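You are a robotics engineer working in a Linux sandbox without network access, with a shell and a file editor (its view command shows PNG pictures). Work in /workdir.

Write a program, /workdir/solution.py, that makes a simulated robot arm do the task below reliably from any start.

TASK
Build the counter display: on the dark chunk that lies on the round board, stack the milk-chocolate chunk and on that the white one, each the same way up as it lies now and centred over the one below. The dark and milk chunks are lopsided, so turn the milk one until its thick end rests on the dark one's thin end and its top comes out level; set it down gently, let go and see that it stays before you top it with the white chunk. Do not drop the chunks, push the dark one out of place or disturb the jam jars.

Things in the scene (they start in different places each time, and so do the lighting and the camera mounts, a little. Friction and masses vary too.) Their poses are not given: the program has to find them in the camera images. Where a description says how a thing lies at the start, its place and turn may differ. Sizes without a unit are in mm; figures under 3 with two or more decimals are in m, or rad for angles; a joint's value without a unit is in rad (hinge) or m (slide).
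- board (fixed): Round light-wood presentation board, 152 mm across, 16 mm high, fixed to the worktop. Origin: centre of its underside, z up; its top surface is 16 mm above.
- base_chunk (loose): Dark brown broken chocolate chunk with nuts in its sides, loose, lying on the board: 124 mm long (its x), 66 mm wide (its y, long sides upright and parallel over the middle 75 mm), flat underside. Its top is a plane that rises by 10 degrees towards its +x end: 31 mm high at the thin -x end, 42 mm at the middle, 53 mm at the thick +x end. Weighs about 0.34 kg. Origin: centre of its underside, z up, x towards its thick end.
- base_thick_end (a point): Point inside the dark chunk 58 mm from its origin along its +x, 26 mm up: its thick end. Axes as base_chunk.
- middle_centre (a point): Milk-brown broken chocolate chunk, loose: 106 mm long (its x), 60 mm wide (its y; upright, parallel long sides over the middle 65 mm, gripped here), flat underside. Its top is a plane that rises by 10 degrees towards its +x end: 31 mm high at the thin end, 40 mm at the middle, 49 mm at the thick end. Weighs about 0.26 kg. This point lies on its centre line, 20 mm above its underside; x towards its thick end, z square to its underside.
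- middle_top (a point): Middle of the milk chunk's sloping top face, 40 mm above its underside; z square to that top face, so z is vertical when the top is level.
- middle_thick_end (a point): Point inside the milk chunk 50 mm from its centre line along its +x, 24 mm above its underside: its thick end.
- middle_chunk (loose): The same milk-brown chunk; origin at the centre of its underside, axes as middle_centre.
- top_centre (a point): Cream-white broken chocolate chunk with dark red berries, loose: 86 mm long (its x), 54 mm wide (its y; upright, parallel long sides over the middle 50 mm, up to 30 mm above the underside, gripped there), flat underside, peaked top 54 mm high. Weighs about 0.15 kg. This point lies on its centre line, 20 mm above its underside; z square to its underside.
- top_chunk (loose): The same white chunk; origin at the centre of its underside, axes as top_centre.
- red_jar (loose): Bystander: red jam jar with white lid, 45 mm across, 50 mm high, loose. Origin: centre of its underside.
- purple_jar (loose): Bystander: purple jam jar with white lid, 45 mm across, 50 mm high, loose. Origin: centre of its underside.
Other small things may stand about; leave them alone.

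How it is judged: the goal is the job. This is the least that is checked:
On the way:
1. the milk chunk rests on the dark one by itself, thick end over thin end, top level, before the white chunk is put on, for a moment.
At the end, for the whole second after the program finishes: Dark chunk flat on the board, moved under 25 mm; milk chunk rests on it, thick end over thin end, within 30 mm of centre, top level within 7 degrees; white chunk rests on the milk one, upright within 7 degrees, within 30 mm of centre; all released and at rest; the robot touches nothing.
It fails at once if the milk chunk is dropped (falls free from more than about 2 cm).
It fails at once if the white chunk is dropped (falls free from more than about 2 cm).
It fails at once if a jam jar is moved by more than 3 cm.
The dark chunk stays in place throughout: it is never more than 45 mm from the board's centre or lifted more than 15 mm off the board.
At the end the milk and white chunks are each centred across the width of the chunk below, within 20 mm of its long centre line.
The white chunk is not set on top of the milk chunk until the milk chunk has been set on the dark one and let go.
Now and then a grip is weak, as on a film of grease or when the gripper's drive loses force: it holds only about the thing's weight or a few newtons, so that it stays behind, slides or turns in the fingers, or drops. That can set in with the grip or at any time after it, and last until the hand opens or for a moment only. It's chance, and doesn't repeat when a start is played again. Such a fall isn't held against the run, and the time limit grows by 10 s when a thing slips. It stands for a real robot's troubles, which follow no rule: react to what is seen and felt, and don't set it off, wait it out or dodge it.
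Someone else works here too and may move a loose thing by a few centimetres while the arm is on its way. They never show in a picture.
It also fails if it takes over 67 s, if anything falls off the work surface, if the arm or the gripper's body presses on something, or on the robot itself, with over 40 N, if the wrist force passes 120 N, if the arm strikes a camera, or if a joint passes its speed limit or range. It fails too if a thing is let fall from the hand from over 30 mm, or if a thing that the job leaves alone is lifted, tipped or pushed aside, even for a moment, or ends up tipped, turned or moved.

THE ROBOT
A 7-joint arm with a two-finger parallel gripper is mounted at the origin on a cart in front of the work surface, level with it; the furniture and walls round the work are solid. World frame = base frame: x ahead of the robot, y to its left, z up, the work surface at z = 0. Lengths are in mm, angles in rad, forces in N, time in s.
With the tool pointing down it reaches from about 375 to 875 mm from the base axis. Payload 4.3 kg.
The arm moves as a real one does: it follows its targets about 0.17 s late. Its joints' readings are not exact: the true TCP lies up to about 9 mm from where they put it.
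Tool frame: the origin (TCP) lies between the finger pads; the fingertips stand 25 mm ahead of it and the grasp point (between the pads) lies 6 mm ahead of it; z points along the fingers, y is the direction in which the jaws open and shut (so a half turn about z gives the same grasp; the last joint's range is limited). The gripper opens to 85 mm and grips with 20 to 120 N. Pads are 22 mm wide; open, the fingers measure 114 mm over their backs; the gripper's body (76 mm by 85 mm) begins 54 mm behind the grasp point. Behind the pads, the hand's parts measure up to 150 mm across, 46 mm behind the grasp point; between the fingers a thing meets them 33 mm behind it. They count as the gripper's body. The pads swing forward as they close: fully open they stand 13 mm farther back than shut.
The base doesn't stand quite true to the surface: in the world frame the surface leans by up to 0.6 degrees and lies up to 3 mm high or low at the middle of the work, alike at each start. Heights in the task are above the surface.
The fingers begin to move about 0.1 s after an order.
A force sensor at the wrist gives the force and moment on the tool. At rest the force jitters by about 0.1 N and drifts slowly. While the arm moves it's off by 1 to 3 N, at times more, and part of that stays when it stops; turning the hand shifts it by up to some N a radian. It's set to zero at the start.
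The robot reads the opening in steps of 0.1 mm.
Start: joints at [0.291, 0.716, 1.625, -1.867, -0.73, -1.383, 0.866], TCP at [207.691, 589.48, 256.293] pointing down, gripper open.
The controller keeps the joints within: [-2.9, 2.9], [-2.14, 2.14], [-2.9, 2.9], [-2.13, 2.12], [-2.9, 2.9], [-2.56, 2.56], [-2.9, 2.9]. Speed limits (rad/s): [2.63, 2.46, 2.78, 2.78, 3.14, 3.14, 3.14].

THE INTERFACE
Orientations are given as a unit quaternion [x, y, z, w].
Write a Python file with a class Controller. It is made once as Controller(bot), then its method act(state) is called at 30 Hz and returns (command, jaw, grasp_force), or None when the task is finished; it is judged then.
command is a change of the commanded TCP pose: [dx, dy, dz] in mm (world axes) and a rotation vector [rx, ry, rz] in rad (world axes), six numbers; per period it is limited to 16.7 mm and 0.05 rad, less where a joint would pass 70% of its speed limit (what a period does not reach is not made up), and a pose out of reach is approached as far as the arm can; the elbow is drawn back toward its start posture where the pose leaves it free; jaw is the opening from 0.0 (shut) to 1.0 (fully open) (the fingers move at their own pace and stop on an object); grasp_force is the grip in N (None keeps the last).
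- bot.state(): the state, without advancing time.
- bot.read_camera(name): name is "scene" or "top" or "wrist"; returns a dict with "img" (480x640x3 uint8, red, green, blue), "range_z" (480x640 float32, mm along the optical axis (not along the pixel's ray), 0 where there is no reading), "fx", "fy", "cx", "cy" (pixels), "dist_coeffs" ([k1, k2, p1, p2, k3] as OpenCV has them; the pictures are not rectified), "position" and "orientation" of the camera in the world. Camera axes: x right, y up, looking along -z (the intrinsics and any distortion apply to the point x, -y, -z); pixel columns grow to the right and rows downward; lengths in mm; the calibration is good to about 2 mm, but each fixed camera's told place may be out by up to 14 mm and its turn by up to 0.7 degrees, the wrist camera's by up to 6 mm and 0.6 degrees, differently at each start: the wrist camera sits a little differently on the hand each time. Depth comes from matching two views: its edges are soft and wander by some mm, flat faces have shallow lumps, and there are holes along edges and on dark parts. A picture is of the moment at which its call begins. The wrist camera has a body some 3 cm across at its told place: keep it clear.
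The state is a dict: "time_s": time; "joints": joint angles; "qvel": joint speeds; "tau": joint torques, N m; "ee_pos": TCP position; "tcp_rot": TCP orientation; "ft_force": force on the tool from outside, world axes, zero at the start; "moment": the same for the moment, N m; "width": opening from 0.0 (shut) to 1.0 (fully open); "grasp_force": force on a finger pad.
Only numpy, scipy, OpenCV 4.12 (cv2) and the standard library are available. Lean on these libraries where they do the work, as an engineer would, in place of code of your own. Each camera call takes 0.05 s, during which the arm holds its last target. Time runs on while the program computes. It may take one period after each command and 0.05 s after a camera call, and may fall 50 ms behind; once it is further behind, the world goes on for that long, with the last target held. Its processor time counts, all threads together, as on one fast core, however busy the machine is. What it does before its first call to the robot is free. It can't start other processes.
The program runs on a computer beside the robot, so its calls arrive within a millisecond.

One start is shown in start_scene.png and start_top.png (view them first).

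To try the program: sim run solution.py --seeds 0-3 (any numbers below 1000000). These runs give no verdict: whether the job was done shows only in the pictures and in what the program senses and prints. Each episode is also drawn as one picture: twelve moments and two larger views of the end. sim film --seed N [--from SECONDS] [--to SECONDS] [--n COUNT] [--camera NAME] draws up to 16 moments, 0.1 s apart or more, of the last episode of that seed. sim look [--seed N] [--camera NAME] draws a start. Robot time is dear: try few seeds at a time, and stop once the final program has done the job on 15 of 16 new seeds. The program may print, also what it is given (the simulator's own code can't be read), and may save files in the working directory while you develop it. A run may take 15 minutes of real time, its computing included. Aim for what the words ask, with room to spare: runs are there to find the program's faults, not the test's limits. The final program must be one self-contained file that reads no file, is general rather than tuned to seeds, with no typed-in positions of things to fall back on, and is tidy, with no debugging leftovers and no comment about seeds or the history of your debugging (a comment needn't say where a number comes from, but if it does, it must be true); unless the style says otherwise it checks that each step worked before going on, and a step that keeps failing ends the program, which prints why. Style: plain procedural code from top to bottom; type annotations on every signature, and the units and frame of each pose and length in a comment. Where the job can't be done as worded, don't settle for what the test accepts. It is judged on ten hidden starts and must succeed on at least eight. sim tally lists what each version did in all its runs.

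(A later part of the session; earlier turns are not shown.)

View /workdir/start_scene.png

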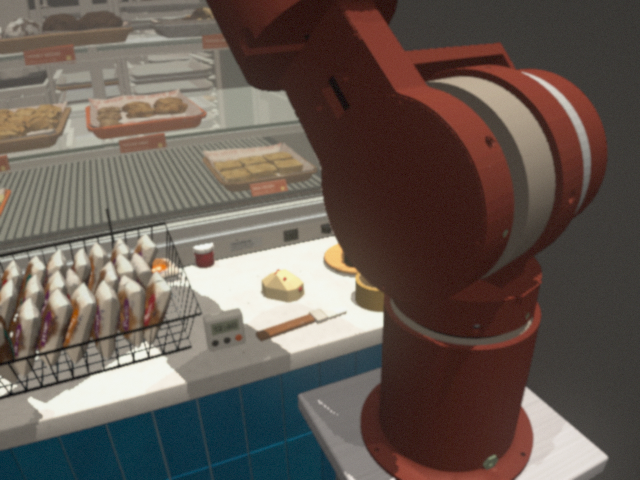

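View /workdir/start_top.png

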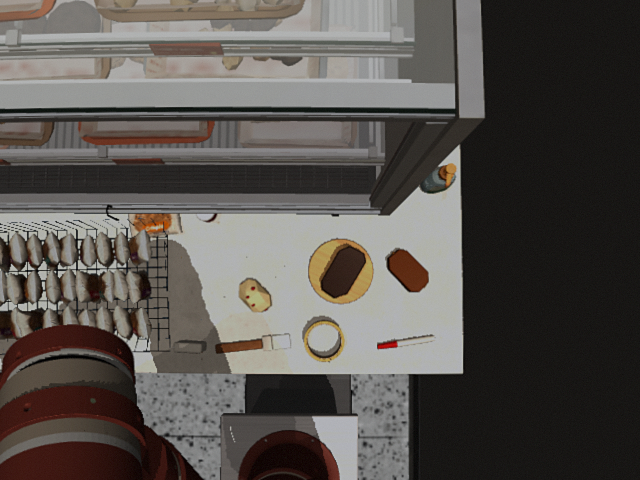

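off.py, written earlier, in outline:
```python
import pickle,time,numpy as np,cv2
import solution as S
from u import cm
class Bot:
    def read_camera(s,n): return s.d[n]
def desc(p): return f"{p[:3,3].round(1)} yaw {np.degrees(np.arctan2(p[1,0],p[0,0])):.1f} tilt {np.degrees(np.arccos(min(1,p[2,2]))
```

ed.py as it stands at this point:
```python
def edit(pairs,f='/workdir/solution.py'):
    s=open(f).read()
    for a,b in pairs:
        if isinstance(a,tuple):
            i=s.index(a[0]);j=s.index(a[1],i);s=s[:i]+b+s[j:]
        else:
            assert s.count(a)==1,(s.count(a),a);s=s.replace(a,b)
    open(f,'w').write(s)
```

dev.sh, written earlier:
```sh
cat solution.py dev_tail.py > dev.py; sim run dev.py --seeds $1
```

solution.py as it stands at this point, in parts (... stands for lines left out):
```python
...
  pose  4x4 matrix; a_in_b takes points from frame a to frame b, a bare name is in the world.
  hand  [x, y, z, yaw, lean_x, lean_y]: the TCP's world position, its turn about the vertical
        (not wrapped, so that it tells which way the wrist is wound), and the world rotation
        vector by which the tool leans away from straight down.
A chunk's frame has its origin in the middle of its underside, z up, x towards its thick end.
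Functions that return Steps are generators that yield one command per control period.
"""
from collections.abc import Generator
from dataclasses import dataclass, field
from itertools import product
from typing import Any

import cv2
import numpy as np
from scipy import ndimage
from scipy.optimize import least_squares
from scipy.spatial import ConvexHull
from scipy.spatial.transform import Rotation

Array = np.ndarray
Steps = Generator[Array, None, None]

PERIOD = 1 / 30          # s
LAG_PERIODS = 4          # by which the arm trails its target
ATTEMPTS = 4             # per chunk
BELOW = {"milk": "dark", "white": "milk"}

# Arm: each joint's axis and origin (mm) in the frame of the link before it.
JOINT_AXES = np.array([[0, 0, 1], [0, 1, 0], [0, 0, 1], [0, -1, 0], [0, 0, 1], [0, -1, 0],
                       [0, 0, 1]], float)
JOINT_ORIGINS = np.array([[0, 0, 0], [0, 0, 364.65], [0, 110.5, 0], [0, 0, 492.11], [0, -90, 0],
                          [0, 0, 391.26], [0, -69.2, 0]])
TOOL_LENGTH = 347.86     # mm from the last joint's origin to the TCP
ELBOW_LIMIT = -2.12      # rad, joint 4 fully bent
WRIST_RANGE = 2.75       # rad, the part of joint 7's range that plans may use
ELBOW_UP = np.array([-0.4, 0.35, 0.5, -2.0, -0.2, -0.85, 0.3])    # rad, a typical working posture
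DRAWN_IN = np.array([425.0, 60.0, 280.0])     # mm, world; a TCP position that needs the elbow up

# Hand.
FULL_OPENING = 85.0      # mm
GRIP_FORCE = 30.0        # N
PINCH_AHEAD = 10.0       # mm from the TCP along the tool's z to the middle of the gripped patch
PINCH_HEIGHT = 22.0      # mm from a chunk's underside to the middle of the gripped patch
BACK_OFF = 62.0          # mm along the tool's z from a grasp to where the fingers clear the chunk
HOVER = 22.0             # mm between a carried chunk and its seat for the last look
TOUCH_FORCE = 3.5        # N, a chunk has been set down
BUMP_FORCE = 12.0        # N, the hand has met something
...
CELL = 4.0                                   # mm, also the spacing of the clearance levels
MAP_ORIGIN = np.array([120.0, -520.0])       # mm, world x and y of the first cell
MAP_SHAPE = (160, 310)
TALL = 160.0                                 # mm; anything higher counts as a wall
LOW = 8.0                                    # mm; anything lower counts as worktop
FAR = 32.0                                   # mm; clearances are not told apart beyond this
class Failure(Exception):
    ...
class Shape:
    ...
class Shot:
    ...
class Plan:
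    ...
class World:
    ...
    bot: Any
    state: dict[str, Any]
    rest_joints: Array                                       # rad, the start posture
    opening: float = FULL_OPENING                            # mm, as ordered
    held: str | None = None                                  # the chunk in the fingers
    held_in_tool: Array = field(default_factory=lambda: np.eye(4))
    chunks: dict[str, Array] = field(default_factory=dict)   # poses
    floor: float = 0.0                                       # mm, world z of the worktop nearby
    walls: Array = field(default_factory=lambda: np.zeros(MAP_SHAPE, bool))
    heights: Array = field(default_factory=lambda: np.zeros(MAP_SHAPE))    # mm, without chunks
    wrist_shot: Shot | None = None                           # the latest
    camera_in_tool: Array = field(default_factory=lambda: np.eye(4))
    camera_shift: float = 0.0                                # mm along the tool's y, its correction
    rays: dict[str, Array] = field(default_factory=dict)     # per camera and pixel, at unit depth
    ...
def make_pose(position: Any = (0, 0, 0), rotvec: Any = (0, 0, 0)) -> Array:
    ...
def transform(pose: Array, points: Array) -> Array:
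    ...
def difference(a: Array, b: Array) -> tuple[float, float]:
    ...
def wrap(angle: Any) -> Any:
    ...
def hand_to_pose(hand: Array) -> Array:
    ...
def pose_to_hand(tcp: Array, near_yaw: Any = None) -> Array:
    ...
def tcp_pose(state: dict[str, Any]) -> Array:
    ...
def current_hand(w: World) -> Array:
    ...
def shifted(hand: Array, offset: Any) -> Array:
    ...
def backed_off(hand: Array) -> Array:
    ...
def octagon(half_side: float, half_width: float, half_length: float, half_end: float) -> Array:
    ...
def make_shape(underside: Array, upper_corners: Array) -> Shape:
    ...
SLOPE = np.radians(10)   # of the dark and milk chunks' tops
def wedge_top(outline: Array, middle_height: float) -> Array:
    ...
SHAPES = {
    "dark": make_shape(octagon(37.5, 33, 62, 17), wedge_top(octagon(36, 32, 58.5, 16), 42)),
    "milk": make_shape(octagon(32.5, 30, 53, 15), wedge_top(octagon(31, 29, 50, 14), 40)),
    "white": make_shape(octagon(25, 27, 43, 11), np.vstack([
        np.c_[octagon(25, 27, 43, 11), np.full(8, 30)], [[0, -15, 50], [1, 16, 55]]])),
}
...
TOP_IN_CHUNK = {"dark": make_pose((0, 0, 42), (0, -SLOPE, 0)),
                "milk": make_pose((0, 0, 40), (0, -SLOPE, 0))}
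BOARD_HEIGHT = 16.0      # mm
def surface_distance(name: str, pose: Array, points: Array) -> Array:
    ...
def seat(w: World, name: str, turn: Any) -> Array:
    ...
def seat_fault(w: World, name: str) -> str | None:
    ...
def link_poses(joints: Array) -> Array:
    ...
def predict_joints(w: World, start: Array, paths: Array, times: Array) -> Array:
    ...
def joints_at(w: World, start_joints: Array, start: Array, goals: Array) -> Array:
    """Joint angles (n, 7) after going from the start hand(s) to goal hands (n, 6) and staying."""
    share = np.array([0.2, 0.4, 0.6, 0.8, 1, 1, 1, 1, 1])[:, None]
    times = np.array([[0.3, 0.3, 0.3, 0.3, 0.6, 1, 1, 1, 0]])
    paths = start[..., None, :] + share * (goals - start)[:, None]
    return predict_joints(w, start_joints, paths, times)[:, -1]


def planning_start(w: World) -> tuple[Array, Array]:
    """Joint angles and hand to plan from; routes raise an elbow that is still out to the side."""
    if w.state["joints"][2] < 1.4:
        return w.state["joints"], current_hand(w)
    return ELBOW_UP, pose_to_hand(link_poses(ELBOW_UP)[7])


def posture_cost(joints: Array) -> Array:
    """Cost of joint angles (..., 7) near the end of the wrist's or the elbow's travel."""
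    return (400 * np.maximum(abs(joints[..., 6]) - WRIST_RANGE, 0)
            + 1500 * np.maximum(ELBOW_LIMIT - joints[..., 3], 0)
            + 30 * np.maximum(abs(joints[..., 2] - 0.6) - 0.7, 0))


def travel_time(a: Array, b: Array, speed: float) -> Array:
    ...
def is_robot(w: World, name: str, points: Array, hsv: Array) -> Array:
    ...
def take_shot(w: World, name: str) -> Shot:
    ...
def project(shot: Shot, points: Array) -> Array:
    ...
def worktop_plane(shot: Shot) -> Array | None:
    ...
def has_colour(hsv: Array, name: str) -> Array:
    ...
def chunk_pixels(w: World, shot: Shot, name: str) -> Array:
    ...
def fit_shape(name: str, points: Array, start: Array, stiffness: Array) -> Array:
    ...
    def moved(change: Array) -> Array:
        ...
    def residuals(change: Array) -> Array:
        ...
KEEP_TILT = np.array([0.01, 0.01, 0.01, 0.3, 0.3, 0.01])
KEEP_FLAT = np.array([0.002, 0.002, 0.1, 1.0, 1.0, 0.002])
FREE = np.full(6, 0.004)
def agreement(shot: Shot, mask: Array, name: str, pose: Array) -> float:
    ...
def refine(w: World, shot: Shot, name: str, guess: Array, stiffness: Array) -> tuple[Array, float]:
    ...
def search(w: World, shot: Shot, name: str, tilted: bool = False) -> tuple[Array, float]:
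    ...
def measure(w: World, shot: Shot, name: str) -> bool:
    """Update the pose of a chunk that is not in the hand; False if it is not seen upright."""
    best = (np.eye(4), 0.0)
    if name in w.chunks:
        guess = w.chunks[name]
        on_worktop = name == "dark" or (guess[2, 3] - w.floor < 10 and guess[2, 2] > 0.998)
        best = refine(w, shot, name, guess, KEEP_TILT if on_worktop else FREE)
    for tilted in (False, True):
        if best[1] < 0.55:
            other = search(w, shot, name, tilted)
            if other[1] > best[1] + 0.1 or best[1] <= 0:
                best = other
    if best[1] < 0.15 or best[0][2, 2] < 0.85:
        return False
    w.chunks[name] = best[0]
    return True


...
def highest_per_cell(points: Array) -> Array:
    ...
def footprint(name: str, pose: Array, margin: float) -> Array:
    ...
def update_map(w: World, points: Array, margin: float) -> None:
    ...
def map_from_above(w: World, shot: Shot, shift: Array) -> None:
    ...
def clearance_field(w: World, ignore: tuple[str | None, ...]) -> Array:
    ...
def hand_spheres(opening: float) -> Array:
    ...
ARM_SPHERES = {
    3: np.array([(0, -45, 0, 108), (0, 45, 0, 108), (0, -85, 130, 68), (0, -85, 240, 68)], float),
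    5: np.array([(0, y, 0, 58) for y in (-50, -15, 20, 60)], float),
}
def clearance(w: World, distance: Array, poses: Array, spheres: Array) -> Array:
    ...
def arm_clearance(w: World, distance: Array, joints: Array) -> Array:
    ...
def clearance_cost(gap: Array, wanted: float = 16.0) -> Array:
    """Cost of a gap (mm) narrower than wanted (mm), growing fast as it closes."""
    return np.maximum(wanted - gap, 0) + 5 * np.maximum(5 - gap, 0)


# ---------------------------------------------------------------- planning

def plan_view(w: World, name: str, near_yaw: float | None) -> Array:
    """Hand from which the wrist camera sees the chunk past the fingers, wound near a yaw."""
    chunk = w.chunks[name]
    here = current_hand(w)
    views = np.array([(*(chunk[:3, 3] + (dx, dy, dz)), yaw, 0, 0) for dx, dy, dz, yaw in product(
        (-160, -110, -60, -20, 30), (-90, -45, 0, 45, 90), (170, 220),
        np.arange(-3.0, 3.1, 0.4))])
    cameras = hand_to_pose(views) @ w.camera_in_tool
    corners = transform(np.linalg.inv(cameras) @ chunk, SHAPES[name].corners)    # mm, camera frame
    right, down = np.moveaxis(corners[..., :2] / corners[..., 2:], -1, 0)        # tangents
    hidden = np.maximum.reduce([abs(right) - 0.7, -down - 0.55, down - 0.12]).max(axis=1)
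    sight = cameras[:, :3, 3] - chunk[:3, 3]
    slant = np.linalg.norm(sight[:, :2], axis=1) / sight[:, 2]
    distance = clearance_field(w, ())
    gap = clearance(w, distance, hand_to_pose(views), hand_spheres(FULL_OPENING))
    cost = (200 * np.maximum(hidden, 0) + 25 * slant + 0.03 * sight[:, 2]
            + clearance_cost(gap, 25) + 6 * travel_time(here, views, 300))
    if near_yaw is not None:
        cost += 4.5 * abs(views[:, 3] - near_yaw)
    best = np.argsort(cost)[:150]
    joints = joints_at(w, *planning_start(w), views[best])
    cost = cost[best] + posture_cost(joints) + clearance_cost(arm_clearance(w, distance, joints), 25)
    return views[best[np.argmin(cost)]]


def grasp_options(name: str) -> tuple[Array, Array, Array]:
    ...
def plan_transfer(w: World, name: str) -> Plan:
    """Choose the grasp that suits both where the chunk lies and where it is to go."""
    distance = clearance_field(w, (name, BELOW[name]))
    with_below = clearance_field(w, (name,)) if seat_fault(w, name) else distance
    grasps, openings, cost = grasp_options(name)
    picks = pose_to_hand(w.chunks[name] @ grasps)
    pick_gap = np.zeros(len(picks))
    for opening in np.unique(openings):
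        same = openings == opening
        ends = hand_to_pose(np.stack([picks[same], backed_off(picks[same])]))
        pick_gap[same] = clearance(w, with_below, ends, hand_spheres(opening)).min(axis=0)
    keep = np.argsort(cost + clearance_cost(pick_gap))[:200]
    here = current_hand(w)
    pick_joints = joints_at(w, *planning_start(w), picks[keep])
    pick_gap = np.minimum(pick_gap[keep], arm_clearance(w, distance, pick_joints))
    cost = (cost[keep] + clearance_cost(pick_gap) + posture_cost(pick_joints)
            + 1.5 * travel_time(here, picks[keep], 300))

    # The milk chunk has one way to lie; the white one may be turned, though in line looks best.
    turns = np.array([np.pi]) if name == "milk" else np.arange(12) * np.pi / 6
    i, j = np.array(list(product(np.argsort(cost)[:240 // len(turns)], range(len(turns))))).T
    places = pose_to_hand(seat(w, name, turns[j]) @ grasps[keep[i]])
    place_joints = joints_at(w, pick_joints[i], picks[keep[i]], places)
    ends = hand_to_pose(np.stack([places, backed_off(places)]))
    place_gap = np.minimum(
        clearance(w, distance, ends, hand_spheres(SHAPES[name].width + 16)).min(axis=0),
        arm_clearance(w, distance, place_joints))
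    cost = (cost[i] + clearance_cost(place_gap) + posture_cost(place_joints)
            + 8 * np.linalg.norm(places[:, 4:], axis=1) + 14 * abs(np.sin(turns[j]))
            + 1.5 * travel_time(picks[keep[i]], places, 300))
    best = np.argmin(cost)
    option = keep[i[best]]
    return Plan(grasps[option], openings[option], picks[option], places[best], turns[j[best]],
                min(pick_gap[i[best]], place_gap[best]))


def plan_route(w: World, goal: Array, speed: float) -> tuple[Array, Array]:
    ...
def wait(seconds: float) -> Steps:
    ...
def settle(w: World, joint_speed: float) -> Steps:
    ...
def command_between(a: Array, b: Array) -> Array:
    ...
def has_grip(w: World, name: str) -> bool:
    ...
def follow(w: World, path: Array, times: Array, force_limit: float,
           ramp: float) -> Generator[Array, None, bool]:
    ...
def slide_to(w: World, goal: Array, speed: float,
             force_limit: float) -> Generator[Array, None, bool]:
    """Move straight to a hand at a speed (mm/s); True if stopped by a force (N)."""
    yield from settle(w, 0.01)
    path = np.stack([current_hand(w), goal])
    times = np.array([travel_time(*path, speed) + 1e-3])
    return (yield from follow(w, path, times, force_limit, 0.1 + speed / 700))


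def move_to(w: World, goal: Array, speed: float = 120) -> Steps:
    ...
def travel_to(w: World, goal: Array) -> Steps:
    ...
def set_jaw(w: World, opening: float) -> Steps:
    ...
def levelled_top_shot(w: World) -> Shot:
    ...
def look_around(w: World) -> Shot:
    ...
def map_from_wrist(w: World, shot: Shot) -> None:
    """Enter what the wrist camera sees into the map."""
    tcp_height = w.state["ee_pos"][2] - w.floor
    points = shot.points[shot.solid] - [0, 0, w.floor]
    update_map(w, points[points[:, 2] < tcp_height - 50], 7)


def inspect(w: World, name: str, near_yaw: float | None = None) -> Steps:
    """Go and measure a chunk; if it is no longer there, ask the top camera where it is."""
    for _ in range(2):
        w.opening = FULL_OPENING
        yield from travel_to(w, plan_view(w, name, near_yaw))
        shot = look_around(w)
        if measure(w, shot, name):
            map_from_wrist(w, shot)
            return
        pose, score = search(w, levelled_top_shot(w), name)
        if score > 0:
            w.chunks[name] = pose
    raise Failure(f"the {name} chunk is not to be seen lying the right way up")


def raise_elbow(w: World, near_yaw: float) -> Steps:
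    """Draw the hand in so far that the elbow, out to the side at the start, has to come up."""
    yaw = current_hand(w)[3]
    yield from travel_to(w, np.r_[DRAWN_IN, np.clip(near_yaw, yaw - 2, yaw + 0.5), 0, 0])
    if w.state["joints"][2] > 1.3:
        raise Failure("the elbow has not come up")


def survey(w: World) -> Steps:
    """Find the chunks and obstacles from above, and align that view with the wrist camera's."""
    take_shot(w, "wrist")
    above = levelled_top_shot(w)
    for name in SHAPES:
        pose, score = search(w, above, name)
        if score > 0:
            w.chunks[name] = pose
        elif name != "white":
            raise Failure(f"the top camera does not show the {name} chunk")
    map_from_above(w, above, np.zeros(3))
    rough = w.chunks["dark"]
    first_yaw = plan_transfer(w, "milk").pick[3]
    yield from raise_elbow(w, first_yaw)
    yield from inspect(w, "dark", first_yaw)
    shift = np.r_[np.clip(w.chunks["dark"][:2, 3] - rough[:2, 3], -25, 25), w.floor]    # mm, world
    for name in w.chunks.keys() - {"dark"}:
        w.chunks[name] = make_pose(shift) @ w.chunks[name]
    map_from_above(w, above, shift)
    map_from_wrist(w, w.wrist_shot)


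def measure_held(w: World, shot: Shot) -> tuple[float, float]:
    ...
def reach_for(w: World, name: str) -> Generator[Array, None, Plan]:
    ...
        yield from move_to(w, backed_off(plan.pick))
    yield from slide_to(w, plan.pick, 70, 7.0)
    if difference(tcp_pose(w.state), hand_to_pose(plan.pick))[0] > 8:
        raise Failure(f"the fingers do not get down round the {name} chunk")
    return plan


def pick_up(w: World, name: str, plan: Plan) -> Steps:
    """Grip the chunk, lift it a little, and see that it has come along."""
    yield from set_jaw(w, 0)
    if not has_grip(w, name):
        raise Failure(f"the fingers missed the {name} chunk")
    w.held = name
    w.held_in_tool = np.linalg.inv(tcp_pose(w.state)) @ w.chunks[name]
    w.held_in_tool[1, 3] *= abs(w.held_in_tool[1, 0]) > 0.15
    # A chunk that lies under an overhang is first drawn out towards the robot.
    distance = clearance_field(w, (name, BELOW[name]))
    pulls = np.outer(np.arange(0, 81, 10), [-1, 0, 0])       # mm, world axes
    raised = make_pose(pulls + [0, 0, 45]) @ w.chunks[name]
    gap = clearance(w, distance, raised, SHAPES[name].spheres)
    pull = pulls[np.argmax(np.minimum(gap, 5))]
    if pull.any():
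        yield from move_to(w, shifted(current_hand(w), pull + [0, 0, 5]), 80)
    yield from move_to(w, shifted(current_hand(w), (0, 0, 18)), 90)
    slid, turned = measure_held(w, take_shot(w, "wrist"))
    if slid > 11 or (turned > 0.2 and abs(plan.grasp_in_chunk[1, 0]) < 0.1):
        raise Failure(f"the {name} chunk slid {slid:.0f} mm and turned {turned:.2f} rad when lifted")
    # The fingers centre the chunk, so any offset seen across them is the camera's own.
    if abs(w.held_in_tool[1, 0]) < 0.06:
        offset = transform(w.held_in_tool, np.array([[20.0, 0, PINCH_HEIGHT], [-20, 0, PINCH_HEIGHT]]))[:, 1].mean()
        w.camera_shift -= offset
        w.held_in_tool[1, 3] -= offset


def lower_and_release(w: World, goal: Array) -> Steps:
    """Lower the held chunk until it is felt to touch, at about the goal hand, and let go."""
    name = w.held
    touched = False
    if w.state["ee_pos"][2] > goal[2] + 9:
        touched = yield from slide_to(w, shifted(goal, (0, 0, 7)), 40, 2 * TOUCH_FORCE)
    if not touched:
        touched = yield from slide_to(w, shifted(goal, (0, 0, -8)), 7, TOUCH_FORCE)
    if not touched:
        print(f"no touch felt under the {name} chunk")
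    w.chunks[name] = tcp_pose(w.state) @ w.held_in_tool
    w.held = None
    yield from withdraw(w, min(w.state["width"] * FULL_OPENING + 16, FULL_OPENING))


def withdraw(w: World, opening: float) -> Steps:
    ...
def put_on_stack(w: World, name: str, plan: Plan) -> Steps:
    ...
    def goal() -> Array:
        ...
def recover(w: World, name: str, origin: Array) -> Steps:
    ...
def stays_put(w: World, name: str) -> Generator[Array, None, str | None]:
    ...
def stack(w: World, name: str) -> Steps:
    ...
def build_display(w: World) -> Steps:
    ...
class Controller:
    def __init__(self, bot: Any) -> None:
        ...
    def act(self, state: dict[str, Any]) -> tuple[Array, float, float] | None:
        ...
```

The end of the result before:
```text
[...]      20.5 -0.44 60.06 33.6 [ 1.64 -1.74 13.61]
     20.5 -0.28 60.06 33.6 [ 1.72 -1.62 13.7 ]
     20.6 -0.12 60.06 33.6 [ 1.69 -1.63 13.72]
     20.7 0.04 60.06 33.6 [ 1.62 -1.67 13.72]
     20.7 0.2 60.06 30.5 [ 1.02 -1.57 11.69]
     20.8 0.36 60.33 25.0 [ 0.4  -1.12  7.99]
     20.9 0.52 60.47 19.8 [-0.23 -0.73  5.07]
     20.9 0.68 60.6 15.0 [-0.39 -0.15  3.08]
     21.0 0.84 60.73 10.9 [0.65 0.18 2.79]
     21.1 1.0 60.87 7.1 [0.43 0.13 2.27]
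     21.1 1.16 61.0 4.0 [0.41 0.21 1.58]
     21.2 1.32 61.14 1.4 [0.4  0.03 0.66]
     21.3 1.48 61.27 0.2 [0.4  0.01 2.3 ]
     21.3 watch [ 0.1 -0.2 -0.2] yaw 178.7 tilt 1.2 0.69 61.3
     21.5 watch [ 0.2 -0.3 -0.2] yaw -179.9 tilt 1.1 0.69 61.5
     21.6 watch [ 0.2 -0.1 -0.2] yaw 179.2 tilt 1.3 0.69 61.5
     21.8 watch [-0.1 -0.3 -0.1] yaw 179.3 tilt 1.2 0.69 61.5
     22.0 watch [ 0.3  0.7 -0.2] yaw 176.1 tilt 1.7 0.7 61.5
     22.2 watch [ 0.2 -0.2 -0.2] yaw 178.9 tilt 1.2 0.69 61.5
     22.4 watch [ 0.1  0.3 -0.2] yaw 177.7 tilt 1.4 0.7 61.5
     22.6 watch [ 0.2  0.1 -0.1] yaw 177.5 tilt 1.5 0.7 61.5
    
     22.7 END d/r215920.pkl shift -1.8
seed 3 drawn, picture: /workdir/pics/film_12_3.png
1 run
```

```bash
cd /workdir; cat > a4.py <<'E'
from off import *
log=pickle.load(open('d/p1.pkl','rb'))[0];st=log[0];w=S.World(None,st,st['joints']);h=S.current_hand(w)
for r,az,z,dy in[(450,1.23,280,0),(450,.9,280,0),(450,.75,280,0),(440,.6,280,0),(450,.75,280,-.8),(450,.75,280,.6),(430,.75,300,0),(450,.5,280,0),(400,.7,300,0)]:
    g=np.array([r*np.cos(az),r*np.sin(az),z,az+dy,0,0]);u=np.linspace(0,1,41)[:,None];P=(h+u*(g-h))[None]
    q=S.predict_joints(w,st['joints'],P,np.full((1,41),.035))[0];print(r,az,dy,q[::4,2],q[-1],abs(np.diff(q,axis=0)).max(1)[::4])
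E
python a4.py
```

```text
450 1.23 0 [1.62 1.66 1.69 1.73 1.78 1.83 1.79 1.52 1.27 1.07 0.89] [ 0.58  0.08  0.89 -2.12 -0.08 -0.97  0.28] [0.01 0.01 0.01 0.01 0.01 0.01 0.06 0.09 0.05 0.05]
450 0.9 0 [1.62 1.66 1.69 1.73 1.78 1.83 1.65 1.39 1.2  1.03 0.89] [ 0.25  0.08  0.89 -2.12 -0.08 -0.97  0.28] [0.02 0.02 0.02 0.02 0.02 0.05 0.09 0.05 0.04 0.04]
450 0.75 0 [1.62 1.66 1.7  1.74 1.79 1.76 1.49 1.29 1.13 0.99 0.89] [ 0.1   0.08  0.89 -2.12 -0.08 -0.97  0.28] [0.02 0.02 0.02 0.02 0.03 0.06 0.05 0.04 0.04 0.03]
440 0.6 0 [1.62 1.66 1.71 1.76 1.78 1.51 1.26 1.08 0.94 0.84 0.78] [ 0.04  0.08  0.78 -2.12 -0.07 -0.97  0.26] [0.02 0.03 0.03 0.03 0.06 0.08 0.05 0.04 0.03 0.02]
450 0.75 -0.8 [1.62 1.64 1.66 1.68 1.7  1.72 1.49 1.29 1.13 0.99 0.89] [ 0.1   0.08  0.89 -2.12 -0.08 -0.97  1.08] [0.02 0.02 0.02 0.02 0.02 0.06 0.05 0.04 0.04 0.03]
450 0.75 0.6 [1.62 1.67 1.72 1.78 1.85 1.83 1.66 1.29 1.13 0.99 0.89] [ 0.1   0.08  0.89 -2.12 -0.08 -0.97 -0.32] [0.02 0.02 0.02 0.02 0.03 0.06 0.09 0.04 0.04 0.03]
430 0.75 0 [1.62 1.66 1.71 1.76 1.83 1.78 1.49 1.28 1.1  0.96 0.85] [ 0.11  0.02  0.85 -2.12 -0.01 -1.01  0.22] [0.02 0.02 0.02 0.03 0.03 0.06 0.06 0.05 0.04 0.03]
450 0.5 0 [1.62 1.66 1.71 1.77 1.74 1.43 1.22 1.07 0.96 0.9  0.86] [-0.12  0.09  0.86 -2.11 -0.08 -0.97  0.28] [0.03 0.03 0.03 0.03 0.06 0.06 0.04 0.03 0.02 0.01]
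400 0.7 0 [1.62 1.67 1.72 1.79 1.81 1.59 1.19 0.97 0.8  0.65 0.54] [ 0.33  0.01  0.54 -2.12 -0.01 -1.01  0.17] [0.02 0.02 0.03 0.03 0.06 0.1  0.06 0.05 0.04 0.03]
```

```bash
cd /workdir; python - <<'E'
from ed import edit
edit([
("ELBOW_UP = np.array([-0.4, 0.35, 0.5, -2.0, -0.2, -0.85, 0.3])    # rad, a typical working posture\n",""),
("DRAWN_IN = np.array([425.0, 60.0, 280.0])     # mm, world; a TCP position that needs the elbow up",
 "DRAWN_IN = np.array([385.0, 235, 280, 0.1, 0, 0])    # hand so near the base that the elbow is up"),
(("def planning_start","def posture_cost"),""),
("joints_at(w, *planning_start(w), views[best])","joints_at(w, w.state[\"joints\"], here, views[best])"),
("joints_at(w, *planning_start(w), picks[keep])","joints_at(w, w.state[\"joints\"], here, picks[keep])"),
("ATTEMPTS = 4             # per chunk","ATTEMPTS = 6             # at moving a chunk, over the whole job"),
("    floor: float = 0.0  ","    doubtful: set[str] = field(default_factory=set)          # chunks to be looked at again\n    floor: float = 0.0  "),
("if best[1] < 0.15 or best[0][2, 2] < 0.85:","if best[1] < (0.1 if name == \"white\" else 0.25) or best[0][2, 2] < 0.85:"),
(("def inspect(","def survey("),'''def places_to_look(w: World, name: str) -> Iterator[Array]:
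    """Poses at which a chunk may be: as last seen, as seen from above, and hidden by a wall."""
    if name in w.chunks:
        yield w.chunks[name]
    pose, score = search(w, levelled_top_shot(w), name)
    if score > 0.15:
        yield pose
    for y in w.chunks["dark"][1, 3] + np.array([220, -200, 0]):      # mm, world
        wall = np.flatnonzero(w.walls[:, max(round((y - MAP_ORIGIN[1]) / CELL), 0)])
        if len(wall) and wall[0] > 0:
            yield make_pose((MAP_ORIGIN[0] + CELL * wall[0] - 20, y, w.floor))


def inspect(w: World, name: str) -> Steps:
    """Go and measure a chunk with the wrist camera, from the side that suits the next grasp."""
    for guess in places_to_look(w, name):
        w.chunks[name] = guess
        near_yaw = plan_transfer(w, "milk" if name == "dark" else name).pick[3]
        w.opening = FULL_OPENING
        yield from travel_to(w, plan_view(w, name, near_yaw))
        shot = look_around(w)
        if measure(w, shot, name):
            map_from_wrist(w, shot)
            w.doubtful.discard(name)
            return
    raise Failure(f"the {name} chunk is not to be seen lying the right way up")


'''),
("from collections.abc import Generator","from collections.abc import Generator, Iterator"),
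("near_yaw: float | None) -> Array:\n    \"\"\"Hand from","near_yaw: float) -> Array:\n    \"\"\"Hand from"),
("""            + clearance_cost(gap, 25) + 6 * travel_time(here, views, 300))
    if near_yaw is not None:
        cost += 4.5 * abs(views[:, 3] - near_yaw)
""","""            + clearance_cost(gap, 25) + 6 * travel_time(here, views, 300)
            + 4.5 * abs(views[:, 3] - near_yaw))
"""),
("""        if score > 0:
            w.chunks[name] = pose
        elif""","""        if score > 0.15:
            w.chunks[name] = pose
        elif"""),
("""    first_yaw = plan_transfer(w, "milk").pick[3]
    yield from raise_elbow(w, first_yaw)
    yield from inspect(w, "dark", first_yaw)""","""    # The elbow starts out to the side, where it would sweep into the wall beside the counter.
    yield from slide_to(w, DRAWN_IN, 270, BUMP_FORCE)
    if w.state["joints"][2] > 1.3:
        raise Failure("the elbow has not come up")
    yield from inspect(w, "dark")"""),
("    map_from_wrist(w, w.wrist_shot)\n","    map_from_wrist(w, w.wrist_shot)\n    w.doubtful = {\"milk\", \"white\"}\n"),
("force_limit, 0.1 + speed / 700))","force_limit, min(0.1 + speed / 700, 0.37)))"),
(("def lower_and_release","class Controller"),'''def set_down(w: World, goal: Array) -> Steps:
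    """Lower the held chunk until it is felt to touch, which should be at about the goal hand."""
    if w.state["ee_pos"][2] > goal[2] + 8:
        if (yield from slide_to(w, shifted(goal, (0, 0, 6)), 40, 2 * TOUCH_FORCE)):
            return
    if not (yield from slide_to(w, shifted(goal, (0, 0, -7)), 5, TOUCH_FORCE)):
        raise Failure(f"nothing is felt under the {w.held} chunk")


def let_go(w: World) -> Steps:
    """Ease the grip off slowly: friction barely holds the stack, and a jolt starts it sliding."""
    w.chunks[w.held] = tcp_pose(w.state) @ w.held_in_tool
    w.held = None
    w.opening = w.state["width"] * FULL_OPENING
    slack = 0
    for _ in range(round(3 / PERIOD)):
        w.opening += PERIOD * (1.5 if w.state["grasp_force"] > 18 else 0.8)      # mm/s
        yield np.zeros(6)
        slack = slack + 1 if w.state["grasp_force"] < 0.2 else 0
        if slack == 3:
            return


def stays_put(w: World, name: str) -> Generator[Array, None, bool]:
    """Watch a chunk that lies free between the fingers; False as soon as it is seen to slide."""
    before = w.chunks[name]
    for _ in range(3):
        pose, score = refine(w, take_shot(w, "wrist"), name, w.chunks[name], KEEP_TILT)
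        if score > 0:
            w.chunks[name] = pose
        if score <= 0 or np.linalg.norm((pose - before)[:2, 3]) > 4:
            return False
        yield from wait(0.13)
    return True


def withdraw(w: World, opening: float) -> Steps:
    """Open the fingers (mm) and draw them back along their length."""
    yield from set_jaw(w, opening)
    yield from move_to(w, backed_off(current_hand(w)), 140)


def measure_stack(w: World, shot: Shot, name: str) -> None:
    """Update the chunks below the named one, of which little more than an end may show."""
    while name in BELOW:
        name = BELOW[name]
        pose, score = refine(w, shot, name, w.chunks[name], 3 * KEEP_TILT)
        if score < -0.03:
            w.doubtful.add(name)
            raise Failure(f"the {name} chunk is no longer where it was")
        w.chunks[name] = pose


def put_on_stack(w: World, name: str, plan: Plan) -> Steps:
    """Carry the held chunk to its seat, correct by sight, set it down and see that it stays."""

    def goal() -> Array:
        """The hand that puts the chunk on its seat, as both were last seen."""
        return pose_to_hand(seat(w, name, plan.turn) @ np.linalg.inv(w.held_in_tool), plan.place[3])

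    yield from travel_to(w, shifted(goal(), (0, 0, HOVER)))
    for _ in range(3):
        shot = take_shot(w, "wrist")
        slid, turned = measure_held(w, shot)
        if slid > 15 or turned > 0.3:
            raise Failure(f"the {name} chunk slid {slid:.0f} mm and turned {turned:.2f} rad in the hand")
        measure_stack(w, shot, name)
        error = abs(goal() - current_hand(w))
        if error[:2].max() > 6 or error[3:].max() > 0.08:
            yield from move_to(w, shifted(goal(), (0, 0, HOVER - 6)))
        yield from set_down(w, goal())
        yield from let_go(w)
        if (yield from stays_put(w, name)):
            break
        print(f"the {name} chunk is sliding; catching it")
        yield from grip(w, name)
        yield from move_to(w, shifted(current_hand(w), (0, 0, HOVER)), 90)
    else:
        raise Failure(f"the {name} chunk slides each time it is let go")
    yield from withdraw(w, SHAPES[name].width + 16)
    shot = take_shot(w, "wrist")
    if not measure(w, shot, name):
        raise Failure(f"the {name} chunk is not to be seen on the stack")
    measure_stack(w, shot, name)


def recover(w: World, name: str, origin: Array) -> Steps:
    """Free the hand after a failed step; a chunk still held goes back to the hand at origin."""
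    w.doubtful.add(name)
    if w.held and has_grip(w, name):
        try:
            if np.linalg.norm((origin - current_hand(w))[:2]) > 15:
                yield from travel_to(w, shifted(origin, (0, 0, HOVER)))
            yield from set_down(w, origin)
            w.chunks[name] = tcp_pose(w.state) @ w.held_in_tool
            w.held = None
        except Failure as why:
            print(why)
    if w.held:
        w.chunks[name] = make_pose((*w.state["ee_pos"][:2], w.floor), (0, 0, current_hand(w)[3]))
        w.held = None
    yield from withdraw(w, min(SHAPES[name].width + 24, FULL_OPENING))


def transfer(w: World, name: str) -> Steps:
    """One attempt at putting a chunk on the one below."""
    origin = current_hand(w)
    try:
        plan = yield from reach_for(w, name)
        origin = current_hand(w)
        yield from pick_up(w, name, plan)
        yield from put_on_stack(w, name, plan)
    except Failure as why:
        print(why)
        yield from recover(w, name, origin)


def next_chunk(w: World) -> Generator[Array, None, str | None]:
    """The lowest chunk that is not in place, or None when the display stands."""
    for name in SHAPES:
        if name in w.doubtful:
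            yield from inspect(w, name)
        if name in BELOW and (fault := seat_fault(w, name)):
            print(f"the {name} chunk is to be moved: {fault}")
            if name == "milk" and "white" in w.chunks and not seat_fault(w, "white"):
                raise Failure("the milk chunk has shifted with the white one on it")
            return name
    return None


def build_display(w: World) -> Steps:
    try:
        yield from survey(w)
        name = yield from next_chunk(w)
        for _ in range(ATTEMPTS):
            if name:
                yield from transfer(w, name)
                name = yield from next_chunk(w)
        if name:
            raise Failure(f"the {name} chunk is still not in place after {ATTEMPTS} attempts")
        print("the display stands")
    except Failure as why:
        print(f"stopped: {why}")


'''),
(("def pick_up(","    # A chunk that lies under"),'''def grip(w: World, name: str) -> Steps:
    """Close the fingers on the chunk between them."""
    yield from set_jaw(w, 0)
    if not has_grip(w, name):
        raise Failure(f"the fingers missed the {name} chunk")
    w.held = name
    w.held_in_tool = np.linalg.inv(tcp_pose(w.state)) @ w.chunks[name]


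def pick_up(w: World, name: str, plan: Plan) -> Steps:
    """Grip the chunk, lift it a little, and see that it has come along."""
    yield from grip(w, name)
'''),
])
E
bash dev.sh 2-3
```

```text
seed 2: ran (35.3 s, 1.68 s of it while the program computed)
  peaks (forces smoothed over 0.04 s; joint_speed as a share of its limit): {'wrist_N': 28.16, 'joint_speed': 0.56}; upsets: ['middle_chunk was moved 19 mm at 5.5 s']
  printed:
      0.0   search dark False [494.4 -62.5  15.5] yaw -43.3 tilt 0.1 0.91
      0.0   search milk False [ 482.4 -272.6    0.2] yaw -120.8 tilt 0.1 0.97
      0.0   search white False [551.  147.8  -2.1] yaw 22.0 tilt 0.0 0.45
      2.4 PLAN milk [ 481.7  -273.68   32.06    1.03   -0.15    0.09] [489.35 -57.74  88.61  -0.76  -0.    -0.  ] open 85 gap 32.0 g [ 1.3  0.  31.9] yaw 180.0 tilt 9.7 turn 3.14
      4.5 move 2.1 [ 434.4  -107.47  185.48    1.      0.      0.  ] err [3.02 0.01]  q [ 0.27 -2.11 -0.99] [ 0.27 -2.11 -1.  ]
      4.5   refine dark [480.5 -77.3  11.9] yaw -47.0 tilt 0.2 0.93 moved [20.61  0.06]
      4.5 PLAN milk [ 467.83 -288.52   27.53    1.03   -0.15    0.09] [475.61 -72.19  85.06  -0.82  -0.01  -0.01] open 85 gap 32.0 g [ 1.3  0.  31.9] yaw 180.0 tilt 9.7 turn 3.14
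      6.6 move 2.1 [ 408.49 -332.42  165.68    1.      0.      0.  ] err [3.2  0.01]  q [ 0.33 -1.94 -1.4 ] [ 0.33 -1.94 -1.39]
      6.6   refine milk [ 486.4 -292.7   -7.1] yaw -125.1 tilt 0.3 1.0 moved [18.85  0.07]
    the milk chunk is to be moved: it is off its seat by (148, -143, -89) mm
      6.6 PLAN milk [ 485.15 -294.38   24.89    0.96   -0.07    0.05] [474.99 -71.53  85.02  -0.82  -0.07  -0.07] open 85 gap 32.0 g [ 2.2  0.  32. ] yaw 180.0 tilt 4.6 turn 3.14
      8.2 move 1.6 [ 488.1  -290.03   86.67    0.96   -0.07    0.05] err [1.06 0.  ]  q [ 0.39 -1.92 -0.93] [ 0.39 -1.92 -0.93]
      8.2   refine milk [ 487.5 -292.3   -7.2] yaw -125.5 tilt 0.4 1.0 moved [1.19 0.01]
     11.5 move 0.6 [ 486.49 -293.11   42.28    0.95   -0.07    0.05] err [3.09 0.01]  [-0.1  -0.3  -1.83]
     11.5   refine milk [ 491.4 -294.    12.7] yaw -127.8 tilt 1.0 0.73 moved [2.58 0.04]
     11.5   held [ 5.6  2.3 31.4] yaw -177.7 tilt 4.7 [2.42 0.04] w 59.8 F [-0.1  -0.3  -1.83] 33
     13.6 move 2.1 [474.32 -71.12 106.69  -0.78  -0.06  -0.07] err [4.05 0.01]  q [-0.01 -2.1   0.88] [ 0.04 -2.12  0.96]
     13.6   refine milk [476.5 -76.4  73.8] yaw 132.1 tilt 9.8 0.73 moved [0.67 0.02]
     13.6   held [ 5.5  0.9 31.4] yaw -176.7 tilt 4.7 [0.58 0.02] w 59.8 F [-1.33 -0.46 -2.89] 33
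     13.6   refine dark [481.2 -77.9  12.9] yaw -47.9 tilt 0.2 0.01 moved [1.35 0.02]
     14.7 move 0.7 [475.51 -71.33  91.67  -0.78  -0.06  -0.07] err [4.48 0.01]  [-1.18 -0.12 -2.68]
     16.1 move 1.4 [475.51 -71.33  78.67  -0.78  -0.06  -0.07] err [8.96 0.01] TOUCH [-2.05  0.28 -0.14]
     17.1   refine milk [487.3 -78.   55.7] yaw 130.1 tilt 9.9 0.76 moved [3.07 0.04]
     17.2   refine milk [487.5 -78.   55.7] yaw 130.5 tilt 9.7 0.77 moved [0.23 0.01]
     17.4   refine milk [486.8 -77.9  55.8] yaw 130.3 tilt 9.6 0.76 moved [0.72 0.  ]
     18.9   refine milk [486.5 -78.2  55.7] yaw 133.4 tilt 9.5 1.0 moved [0.46 0.05]
     18.9   refine dark [479.4 -76.6  12.5] yaw -47.3 tilt 0.2 0.0 moved [2.36 0.01]
     18.9   seat milk [6.3 4.2 0.1] yaw -179.3 tilt 1.0
     18.9 PLAN white [544.55 135.95  25.34   3.53   0.     0.  ] [488.32 -78.77 127.06   2.33  -0.     0.02] open 84 gap 10.1 g [ 8.  0. 32.] yaw 180.0 tilt 0.0 turn 3.14
     21.1 move 2.3 [477.13  87.96 163.34   1.     0.     0.  ] err [1.73 0.01]  q [ 0.46 -2.1  -0.44] [ 0.53 -2.12 -0.41]
     21.1   refine white [542.  142.9  -3.4] yaw 11.4 tilt 0.1 0.93 moved [11.6   0.19]
    the white chunk is to be moved: it is off its seat by (115, -193, -97) mm
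     21.1 PLAN white [542.1  142.86  28.65   3.34   0.     0.  ] [482.84 -72.95 127.13   2.33  -0.     0.02] open 84 gap 19.3 g [ 0.  0. 32.] yaw 180.0 tilt 0.0 turn 3.14
     23.8 move 2.6 [542.21 142.75  90.65   3.34   0.     0.  ] err [4.22 0.  ]  q [ 0.92 -2.11 -2.28] [ 0.99 -2.11 -2.24]
     23.8   refine white [544.9 147.4  -3.6] yaw 14.2 tilt 0.3 0.77 moved [5.37 0.05]
     26.8 move 0.6 [544.32 148.47  46.5    3.39   0.    -0.  ] err [2.94 0.01]  [-0.48  0.77 -0.79]
     26.8   refine white [547.6 148.9  16.3] yaw 13.8 tilt 2.7 0.58 moved [0.54 0.04]
     26.8   held [-0.7 -1.1 32. ] yaw -179.4 tilt 2.3 [0.74 0.04] w 53.2 F [-0.48  0.77 -0.79] 32
     28.5 move 1.8 [482.83 -73.31 149.15   2.34   0.04   0.02] err [4.75 0.01]  q [ 0.55 -2.1  -2.13] [ 0.57 -2.11 -2.11]
     28.5   refine white [478.5 -75.4 114.5] yaw -48.3 tilt 1.6 0.51 moved [0.36 0.03]
     28.5   held [-0.7 -0.9 32.1] yaw -177.9 tilt 2.7 [0.22 0.03] w 53.2 F [ 0.22  0.9  -1.85] 32
     28.5   refine milk [486.3 -76.6  55.2] yaw 132.9 tilt 9.6 0.08 moved [1.65 0.01]
     28.5   refine dark [481.3 -72.3  11.3] yaw -46.3 tilt 0.2 0.03 moved [4.83 0.02]
     29.4 move 0.7 [482.73 -71.72 132.82   2.35   0.04   0.01] err [2.21 0.  ]  [ 0.17  0.38 -1.48]
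     31.0 move 1.6 [482.73 -71.72 119.82   2.35   0.04   0.01] err [8.33 0.  ] TOUCH [-0.35  2.12  7.85]
     32.1   refine white [483.2 -72.7  94.9] yaw -47.4 tilt 0.7 0.55 moved [1.09 0.01]
     32.3   refine white [483.1 -72.7  94.8] yaw -47.5 tilt 0.9 0.55 moved [0.09 0.01]
     32.5   refine white [483.  -72.8  94.8] yaw -46.9 tilt 1.1 0.54 moved [0.11 0.01]
     34.0   refine white [471.  -59.4  91.6] yaw -46.1 tilt 0.7 0.85 moved [18.3   0.02]
     34.0   refine milk [478.9 -66.3  52.2] yaw 131.8 tilt 9.6 0.01 moved [13.05  0.02]
     34.0   refine dark [480.8 -74.9  11.3] yaw -43.9 tilt 0.2 0.0 moved [2.65 0.04]
     34.0   seat milk [-7.3  4.9  0.2] yaw 175.7 tilt 1.7
     34.0   seat white [ 3.8  1.8 -0.2] yaw -177.8 tilt 0.7
    the display stands
     34.0 END d/r216097.pkl shift -1.5
seed 3: stopped at 67.00 s: out of time (67.0 s, 2.95 s of it while the program computed)
  peaks (forces smoothed over 0.04 s; joint_speed as a share of its limit): {'wrist_N': 21.94, 'joint_speed': 0.56}; upsets: ['middle_chunk was moved 25 mm at 4.3 s']
  printed:
      0.0   search dark False [509.  -55.7  16.5] yaw -24.1 tilt 0.1 0.95
      0.0   search milk False [ 479.2 -290.8    1.4] yaw -67.1 tilt 0.1 0.9
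      0.0   search white False [578.3 133.   -0.6] yaw 39.9 tilt 0.0 0.76
      2.3 PLAN milk [ 479.72 -291.95   33.24    1.97   -0.16   -0.07] [502.73 -52.86  89.66  -0.42  -0.    -0.  ] open 85 gap 32.0 g [ 1.3  0.  31.9] yaw 180.0 tilt 9.7 turn 3.14
      4.8 move 2.5 [ 489.   -100.69  186.52    1.8     0.      0.  ] err [1.46 0.01]  q [ 0.63 -2.08 -1.58] [ 0.64 -2.08 -1.59]
      4.8   refine dark [505.9 -48.   15.6] yaw -18.8 tilt 0.3 0.67 moved [8.35 0.09]
      4.8 PLAN milk [ 476.61 -284.25   32.96    1.97   -0.16   -0.07] [499.41 -46.2   88.74  -0.33   0.    -0.  ] open 85 gap 30.7 g [ 1.3  0.  31.9] yaw 180.0 tilt 9.7 turn 3.14
      6.9 move 2.1 [ 456.11 -328.09  171.1     1.8     0.      0.  ] err [2.56 0.01]  q [ 0.65 -1.94 -1.97] [ 0.67 -1.95 -1.95]
      6.9   refine milk [ 459.1 -260.1   -2.3] yaw -72.7 tilt 0.1 0.97 moved [28.84  0.1 ]
    the milk chunk is to be moved: it is off its seat by (14, -216, -62) mm
      6.9 PLAN milk [ 459.44 -261.28   29.53    1.87   -0.16   -0.05] [499.41 -46.2   88.74  -0.33   0.    -0.  ] open 85 gap 20.1 g [ 1.3  0.  31.9] yaw 180.0 tilt 9.7 turn 3.14
      8.2 move 1.3 [ 456.32 -251.18   90.62    1.87   -0.16   -0.05] err [1.87 0.01]  q [ 0.11 -2.12 -1.72] [ 0.11 -2.12 -1.72]
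      8.2   refine milk [ 457.9 -256.6   -2.5] yaw -74.9 tilt 0.2 1.0 moved [3.71 0.04]
      9.6 move 1.2 [ 458.14 -257.71   29.33    1.83   -0.17   -0.05] err [2.4 0. ]  [-0.41 -0.07 -0.21]
     10.7 move 0.6 [ 457.46 -258.82   46.29    1.83   -0.17   -0.04] err [5.33 0.01]  [-0.25  0.03 -2.58]
     11.2 move 0.4 [ 457.46 -258.82   46.29    1.83   -0.17   -0.04] err [4.08 0.01]  [-0.69  0.32 -2.91]
     11.2   refine milk [ 455.8 -255.2   12.8] yaw -78.2 tilt 0.5 0.69 moved [1.06 0.06]
     11.2   held [ 7.4  2.  30. ] yaw -177.0 tilt 9.4 [0.86 0.06] w 59.8 F [-0.69  0.32 -2.91] 32
     14.1 move 2.8 [498.49 -46.11 109.47  -0.28   0.    -0.01] err [2.19 0.  ]  q [ 0.08 -1.98  0.33] [ 0.08 -1.98  0.34]
     14.1   refine milk [504.7 -48.1  81.6] yaw 162.0 tilt 9.8 0.69 moved [0.27 0.02]
     14.1   held [ 7.2  0.3 29.9] yaw -177.8 tilt 9.4 [0.28 0.02] w 59.8 F [-0.5  -0.67 -2.29] 32
     14.1   refine dark [507.7 -55.   16.1] yaw -17.0 tilt 0.4 0.08 moved [7.29 0.03]
     14.8 move 0.5 [500.5  -53.34 103.97  -0.26   0.01  -0.01] err [4.09 0.01]  [-0.26 -1.01 -2.81]
     15.6 move 0.5 [500.5  -53.34  93.97  -0.26   0.01  -0.01] err [3.42 0.01]  [-0.04 -0.52 -2.99]
     17.4 move 1.7 [500.5  -53.34  80.97  -0.26   0.01  -0.01] err [7.14 0.  ] TOUCH [-0.09  0.4  14.41]
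     18.7   refine milk [506.3 -55.8  57.7] yaw 163.9 tilt 9.6 0.69 moved [1.86 0.02]
     18.9   refine milk [506.3 -55.8  57.7] yaw 164.0 tilt 9.4 0.69 moved [0.09 0.  ]
     19.1   refine milk [506.1 -55.9  57.8] yaw 162.8 tilt 9.3 0.69 moved [0.31 0.02]
     20.9 move 1.3 [499.02 -53.52 150.22  -0.26   0.    -0.01] err [2.41 0.  ]  [ 0.15 -0.67  0.02]
     20.9   refine milk [506.  -56.   57.8] yaw 163.3 tilt 9.3 1.0 moved [0.14 0.01]
     20.9   refine dark [508.9 -55.1  16.6] yaw -15.2 tilt 0.4 0.01 moved [1.35 0.03]
     20.9   seat milk [-2.8 -1.4 -0.3] yaw 178.6 tilt 1.2
     20.9 PLAN white [560.27 128.22  30.56   0.7    0.22  -0.27] [481.44 -58.19 128.98   0.23   0.08  -0.33] open 84 gap 4.8 g [-19.4   0.   31.4] yaw 0.0 tilt 20.1 turn 3.67
     22.8 move 1.9 [515.17  95.68 169.16   1.     0.     0.  ] err [4.01 0.  ]  q [ 0.43 -1.99 -0.46] [ 0.47 -1.99 -0.45]
     22.8   refine white [584.6 139.1   0.2] yaw 63.4 tilt 0.1 0.85 moved [9.59 0.41]
    the white chunk is to be moved: it is off its seat by (-26, -210, -95) mm
     22.8 PLAN white [569.96 114.93  31.07  -2.53   0.28  -0.41] [504.54 -81.75 128.12  -1.84   0.48  -0.12] open 85 gap 2.3 g [-28.2   2.3  30.8] yaw 151.4 tilt 28.6 turn 5.24
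     26.3 move 3.5 [545.67  98.02  85.55  -2.53   0.28  -0.41] err [5.46 0.01]  q [ 0.16 -2.07  1.4 ] [ 0.2  -2.09  1.41]
     26.3   refine white [581.2 135.7  -0.8] yaw 70.9 tilt 0.3 0.34 moved [4.89 0.13]
     26.3   search white False [581.4 136.1  -0.5] yaw 70.4 tilt 0.0 0.28
     26.3   search white True [582.  134.6  -1.3] yaw 71.0 tilt 3.6 0.44
     27.1 move 0.6 [547.57  89.52  84.11  -2.41   0.34  -0.37] err [3.06 0.01]  [-0.66 -0.81 -0.16]
     28.5 move 1.2 [569.73 109.69  29.83  -2.41   0.34  -0.37] err [2.34 0.  ]  [-0.73 -0.26 -0.7 ]
     30.3   refine white [575.1 134.8  21.5] yaw 69.9 tilt 3.0 0.13 moved [4.03 0.06]
     30.3   search white True [589.2 131.4  29.5] yaw 127.4 tilt 61.7 0.26
     30.3   held [-18.2  -5.3  38.8] yaw 83.5 tilt 34.6 [14.11  1.56] w 55.6 F [-0.87 -0.54 -2.29] 30
    the white chunk slid 14 mm and turned 1.56 rad when lifted
     32.7 move 1.4 [568.75 111.78  23.23  -2.4    0.34  -0.37] err [7.38 0.  ] TOUCH [-3.16 -3.8  18.92]
     34.0   seat milk [-2.8 -1.4 -0.3] yaw 178.6 tilt 1.2
     34.0 PLAN white [577.66 116.84  22.61  -0.24   0.68  -0.46] [496.09 -55.98 128.14  -2.66   0.23  -0.43] open 85 gap 9.4 g [-4.6 -1.2 30.8] yaw -165.7 tilt 28.6 turn 3.67
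     36.6 move 2.6 [539.28 176.13 175.33  -0.6    0.     0.  ] err [4.27 0.  ]  q [ 0.39 -1.85  1.24] [ 0.43 -1.85  1.26]
     36.6   refine white [587.8 148.    7.4] yaw 154.2 tilt 49.7 -1.34 moved [20.5   0.45]
     36.6   search white False [592.  134.6   0.6] yaw 65.6 tilt 0.0 0.91
    the white chunk is to be moved: it is off its seat by (-35, -208, -95) mm
     36.6 PLAN white [579.31 110.71  32.03  -2.5    0.21  -0.28] [483.06 -32.94 128.86   1.83  -0.34  -0.07] open 85 gap -11.1 g [-27.    1.6  31.4] yaw 151.4 tilt 20.1 turn 2.62
     39.0 move 2.3 [562.31  97.93  90.27  -2.5    0.21  -0.28] err [4.93 0.01]  q [ 0.15 -2.01  2.34] [ 0.13 -2.01  2.29]
     39.0   refine white [587.7 133.8   0. ] yaw 71.0 tilt 0.4 0.35 moved [4.4  0.09]
     39.0   search white False [587.7 133.9   0.2] yaw 71.3 tilt 0.0 0.27
     39.0   search white True [583.3 139.4   3.2] yaw -132.7 tilt 56.2 0.39
     39.7 move 0.6 [561.22  94.03  89.36  -2.4    0.24  -0.26] err [2.41 0.01]  [-1.08 -0.54 -0.  ]
     42.2 move 0.6 [556.86 109.68  36.    -2.4    0.24  -0.26] err [2.14 0.  ]  [-1.37 -0.48 -2.07]
     43.0 move 0.6 [555.85 111.23  55.06  -2.39   0.24  -0.26] err [2.53 0.01]  [-0.76 -0.58 -1.55]
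     43.0   refine white [571.6 132.6  22.9] yaw 73.0 tilt 2.8 0.07 moved [3.8  0.06]
     43.0   search white True [587.9 129.9  36.2] yaw 122.2 tilt 70.2 0.25
     43.0   held [-26.4  -5.6  31.1] yaw 94.4 tilt 50.5 [13.81  1.58] w 55.2 F [-0.76 -0.58 -1.55] 30
    the white chunk slid 14 mm and turned 1.58 rad when lifted
     45.1 move 2.1 [575.86 109.77  52.58  -2.4    0.24  -0.26] err [2.79 0.01]  q [ 0.09 -1.92  2.01] [ 0.1  -1.93  2.01]
     48.4 move 1.5 [575.86 109.77  23.58  -2.4    0.24  -0.26] err [7.51 0.  ] TOUCH [-3.74 -0.92 16.07]
     49.7   seat milk [-2.8 -1.4 -0.3] yaw 178.6 tilt 1.2
     49.7 PLAN white [573.92 127.23  18.43  -1.19  -0.03  -1.39] [503.26 -66.22 128.08   1.8    0.48   0.13] open 84 gap 5.5 g [12.8 -0.  30.8] yaw 180.0 tilt 28.6 turn 2.09
     52.1 move 2.4 [496.32 174.78 231.07  -1.     0.     0.  ] err [2.08 0.  ]  q [ 0.45 -1.91  1.63] [ 0.48 -1.91  1.64]
     52.1   refine white [609.4 129.9   8.4] yaw 96.4 tilt 63.1 -0.24 moved [4.1  0.92]
     52.1   search white False [597.2 132.4   1. ] yaw 70.3 tilt 0.0 0.83
    the white chunk is to be moved: it is off its seat by (-40, -207, -94) mm
     52.1 PLAN white [585.52 106.63  31.75  -2.42   0.33  -0.37] [504.54 -81.75 128.12  -1.84   0.48  -0.12] open 85 gap -21.3 g [-28.2   2.3  30.8] yaw 151.4 tilt 28.6 turn 5.24
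     54.2 move 2.1 [563.29  86.87  86.15  -2.42   0.33  -0.37] err [1.84 0.01]  q [ 0.3  -2.06  1.58] [ 0.3  -2.06  1.57]
     54.2   refine white [592.1 132.6  -0.5] yaw 71.3 tilt 0.3 0.28 moved [5.35 0.02]
     54.2   search white False [592.2 133.   -0.2] yaw 70.9 tilt 0.0 0.23
     54.2   search white True [592.6 131.   -1.3] yaw 72.4 tilt 3.9 0.46
     55.1 move 0.8 [555.36  81.49  80.19  -2.38   0.38  -0.42] err [2.64 0.  ]  [-0.73 -0.39 -0.18]
     56.5 move 1.2 [580.03 103.81  27.87  -2.38   0.38  -0.42] err [2.06 0.01]  [-0.81  0.01 -0.31]
     58.1 move 1.1 [559.39 102.62  31.9   -2.38   0.38  -0.42] err [2.88 0.01]  [-0.72 -0.37 -1.96]
     59.3   refine white [579.  131.6  21.1] yaw 77.8 tilt 2.2 0.0 moved [4.58 0.13]
     59.3   search white True [593.1 131.2  30.7] yaw 147.0 tilt 69.0 0.16
     59.3   held [-23.2  -1.5  39.7] yaw 57.0 tilt 37.0 [15.25  1.98] w 52.8 F [-0.7  -0.37 -1.91] 29
    the white chunk slid 15 mm and turned 1.98 rad when lifted
     61.9 move 2.5 [578.53 103.81  48.45  -2.38   0.38  -0.42] err [1.94 0.  ]  q [ 0.03 -1.95  0.91] [ 0.06 -1.96  0.91]
     65.1 move 1.5 [578.53 103.81  19.45  -2.38   0.38  -0.42] err [7.37 0.  ] TOUCH [-1.96 -2.31 10.14]
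     66.5 move 0.9 [553.71  81.49  78.62  -2.38   0.38  -0.42] err [2.69 0.01]  [-0.56 -0.12 -0.12]
     66.5   seat milk [-2.8 -1.4 -0.3] yaw 178.6 tilt 1.2
     66.5 PLAN white [574.24 122.43   4.94   0.26   0.69  -0.43] [519.45 -50.5  127.79  -2.66   0.23  -0.43] open 85 gap 2.7 g [19.4 -1.2 30.8] yaw -165.7 tilt 28.6 turn 3.67
seed 2 drawn, picture: /workdir/pics/film_14_2.png
seed 3 drawn, picture: /workdir/pics/film_14_3.png
2 run
```

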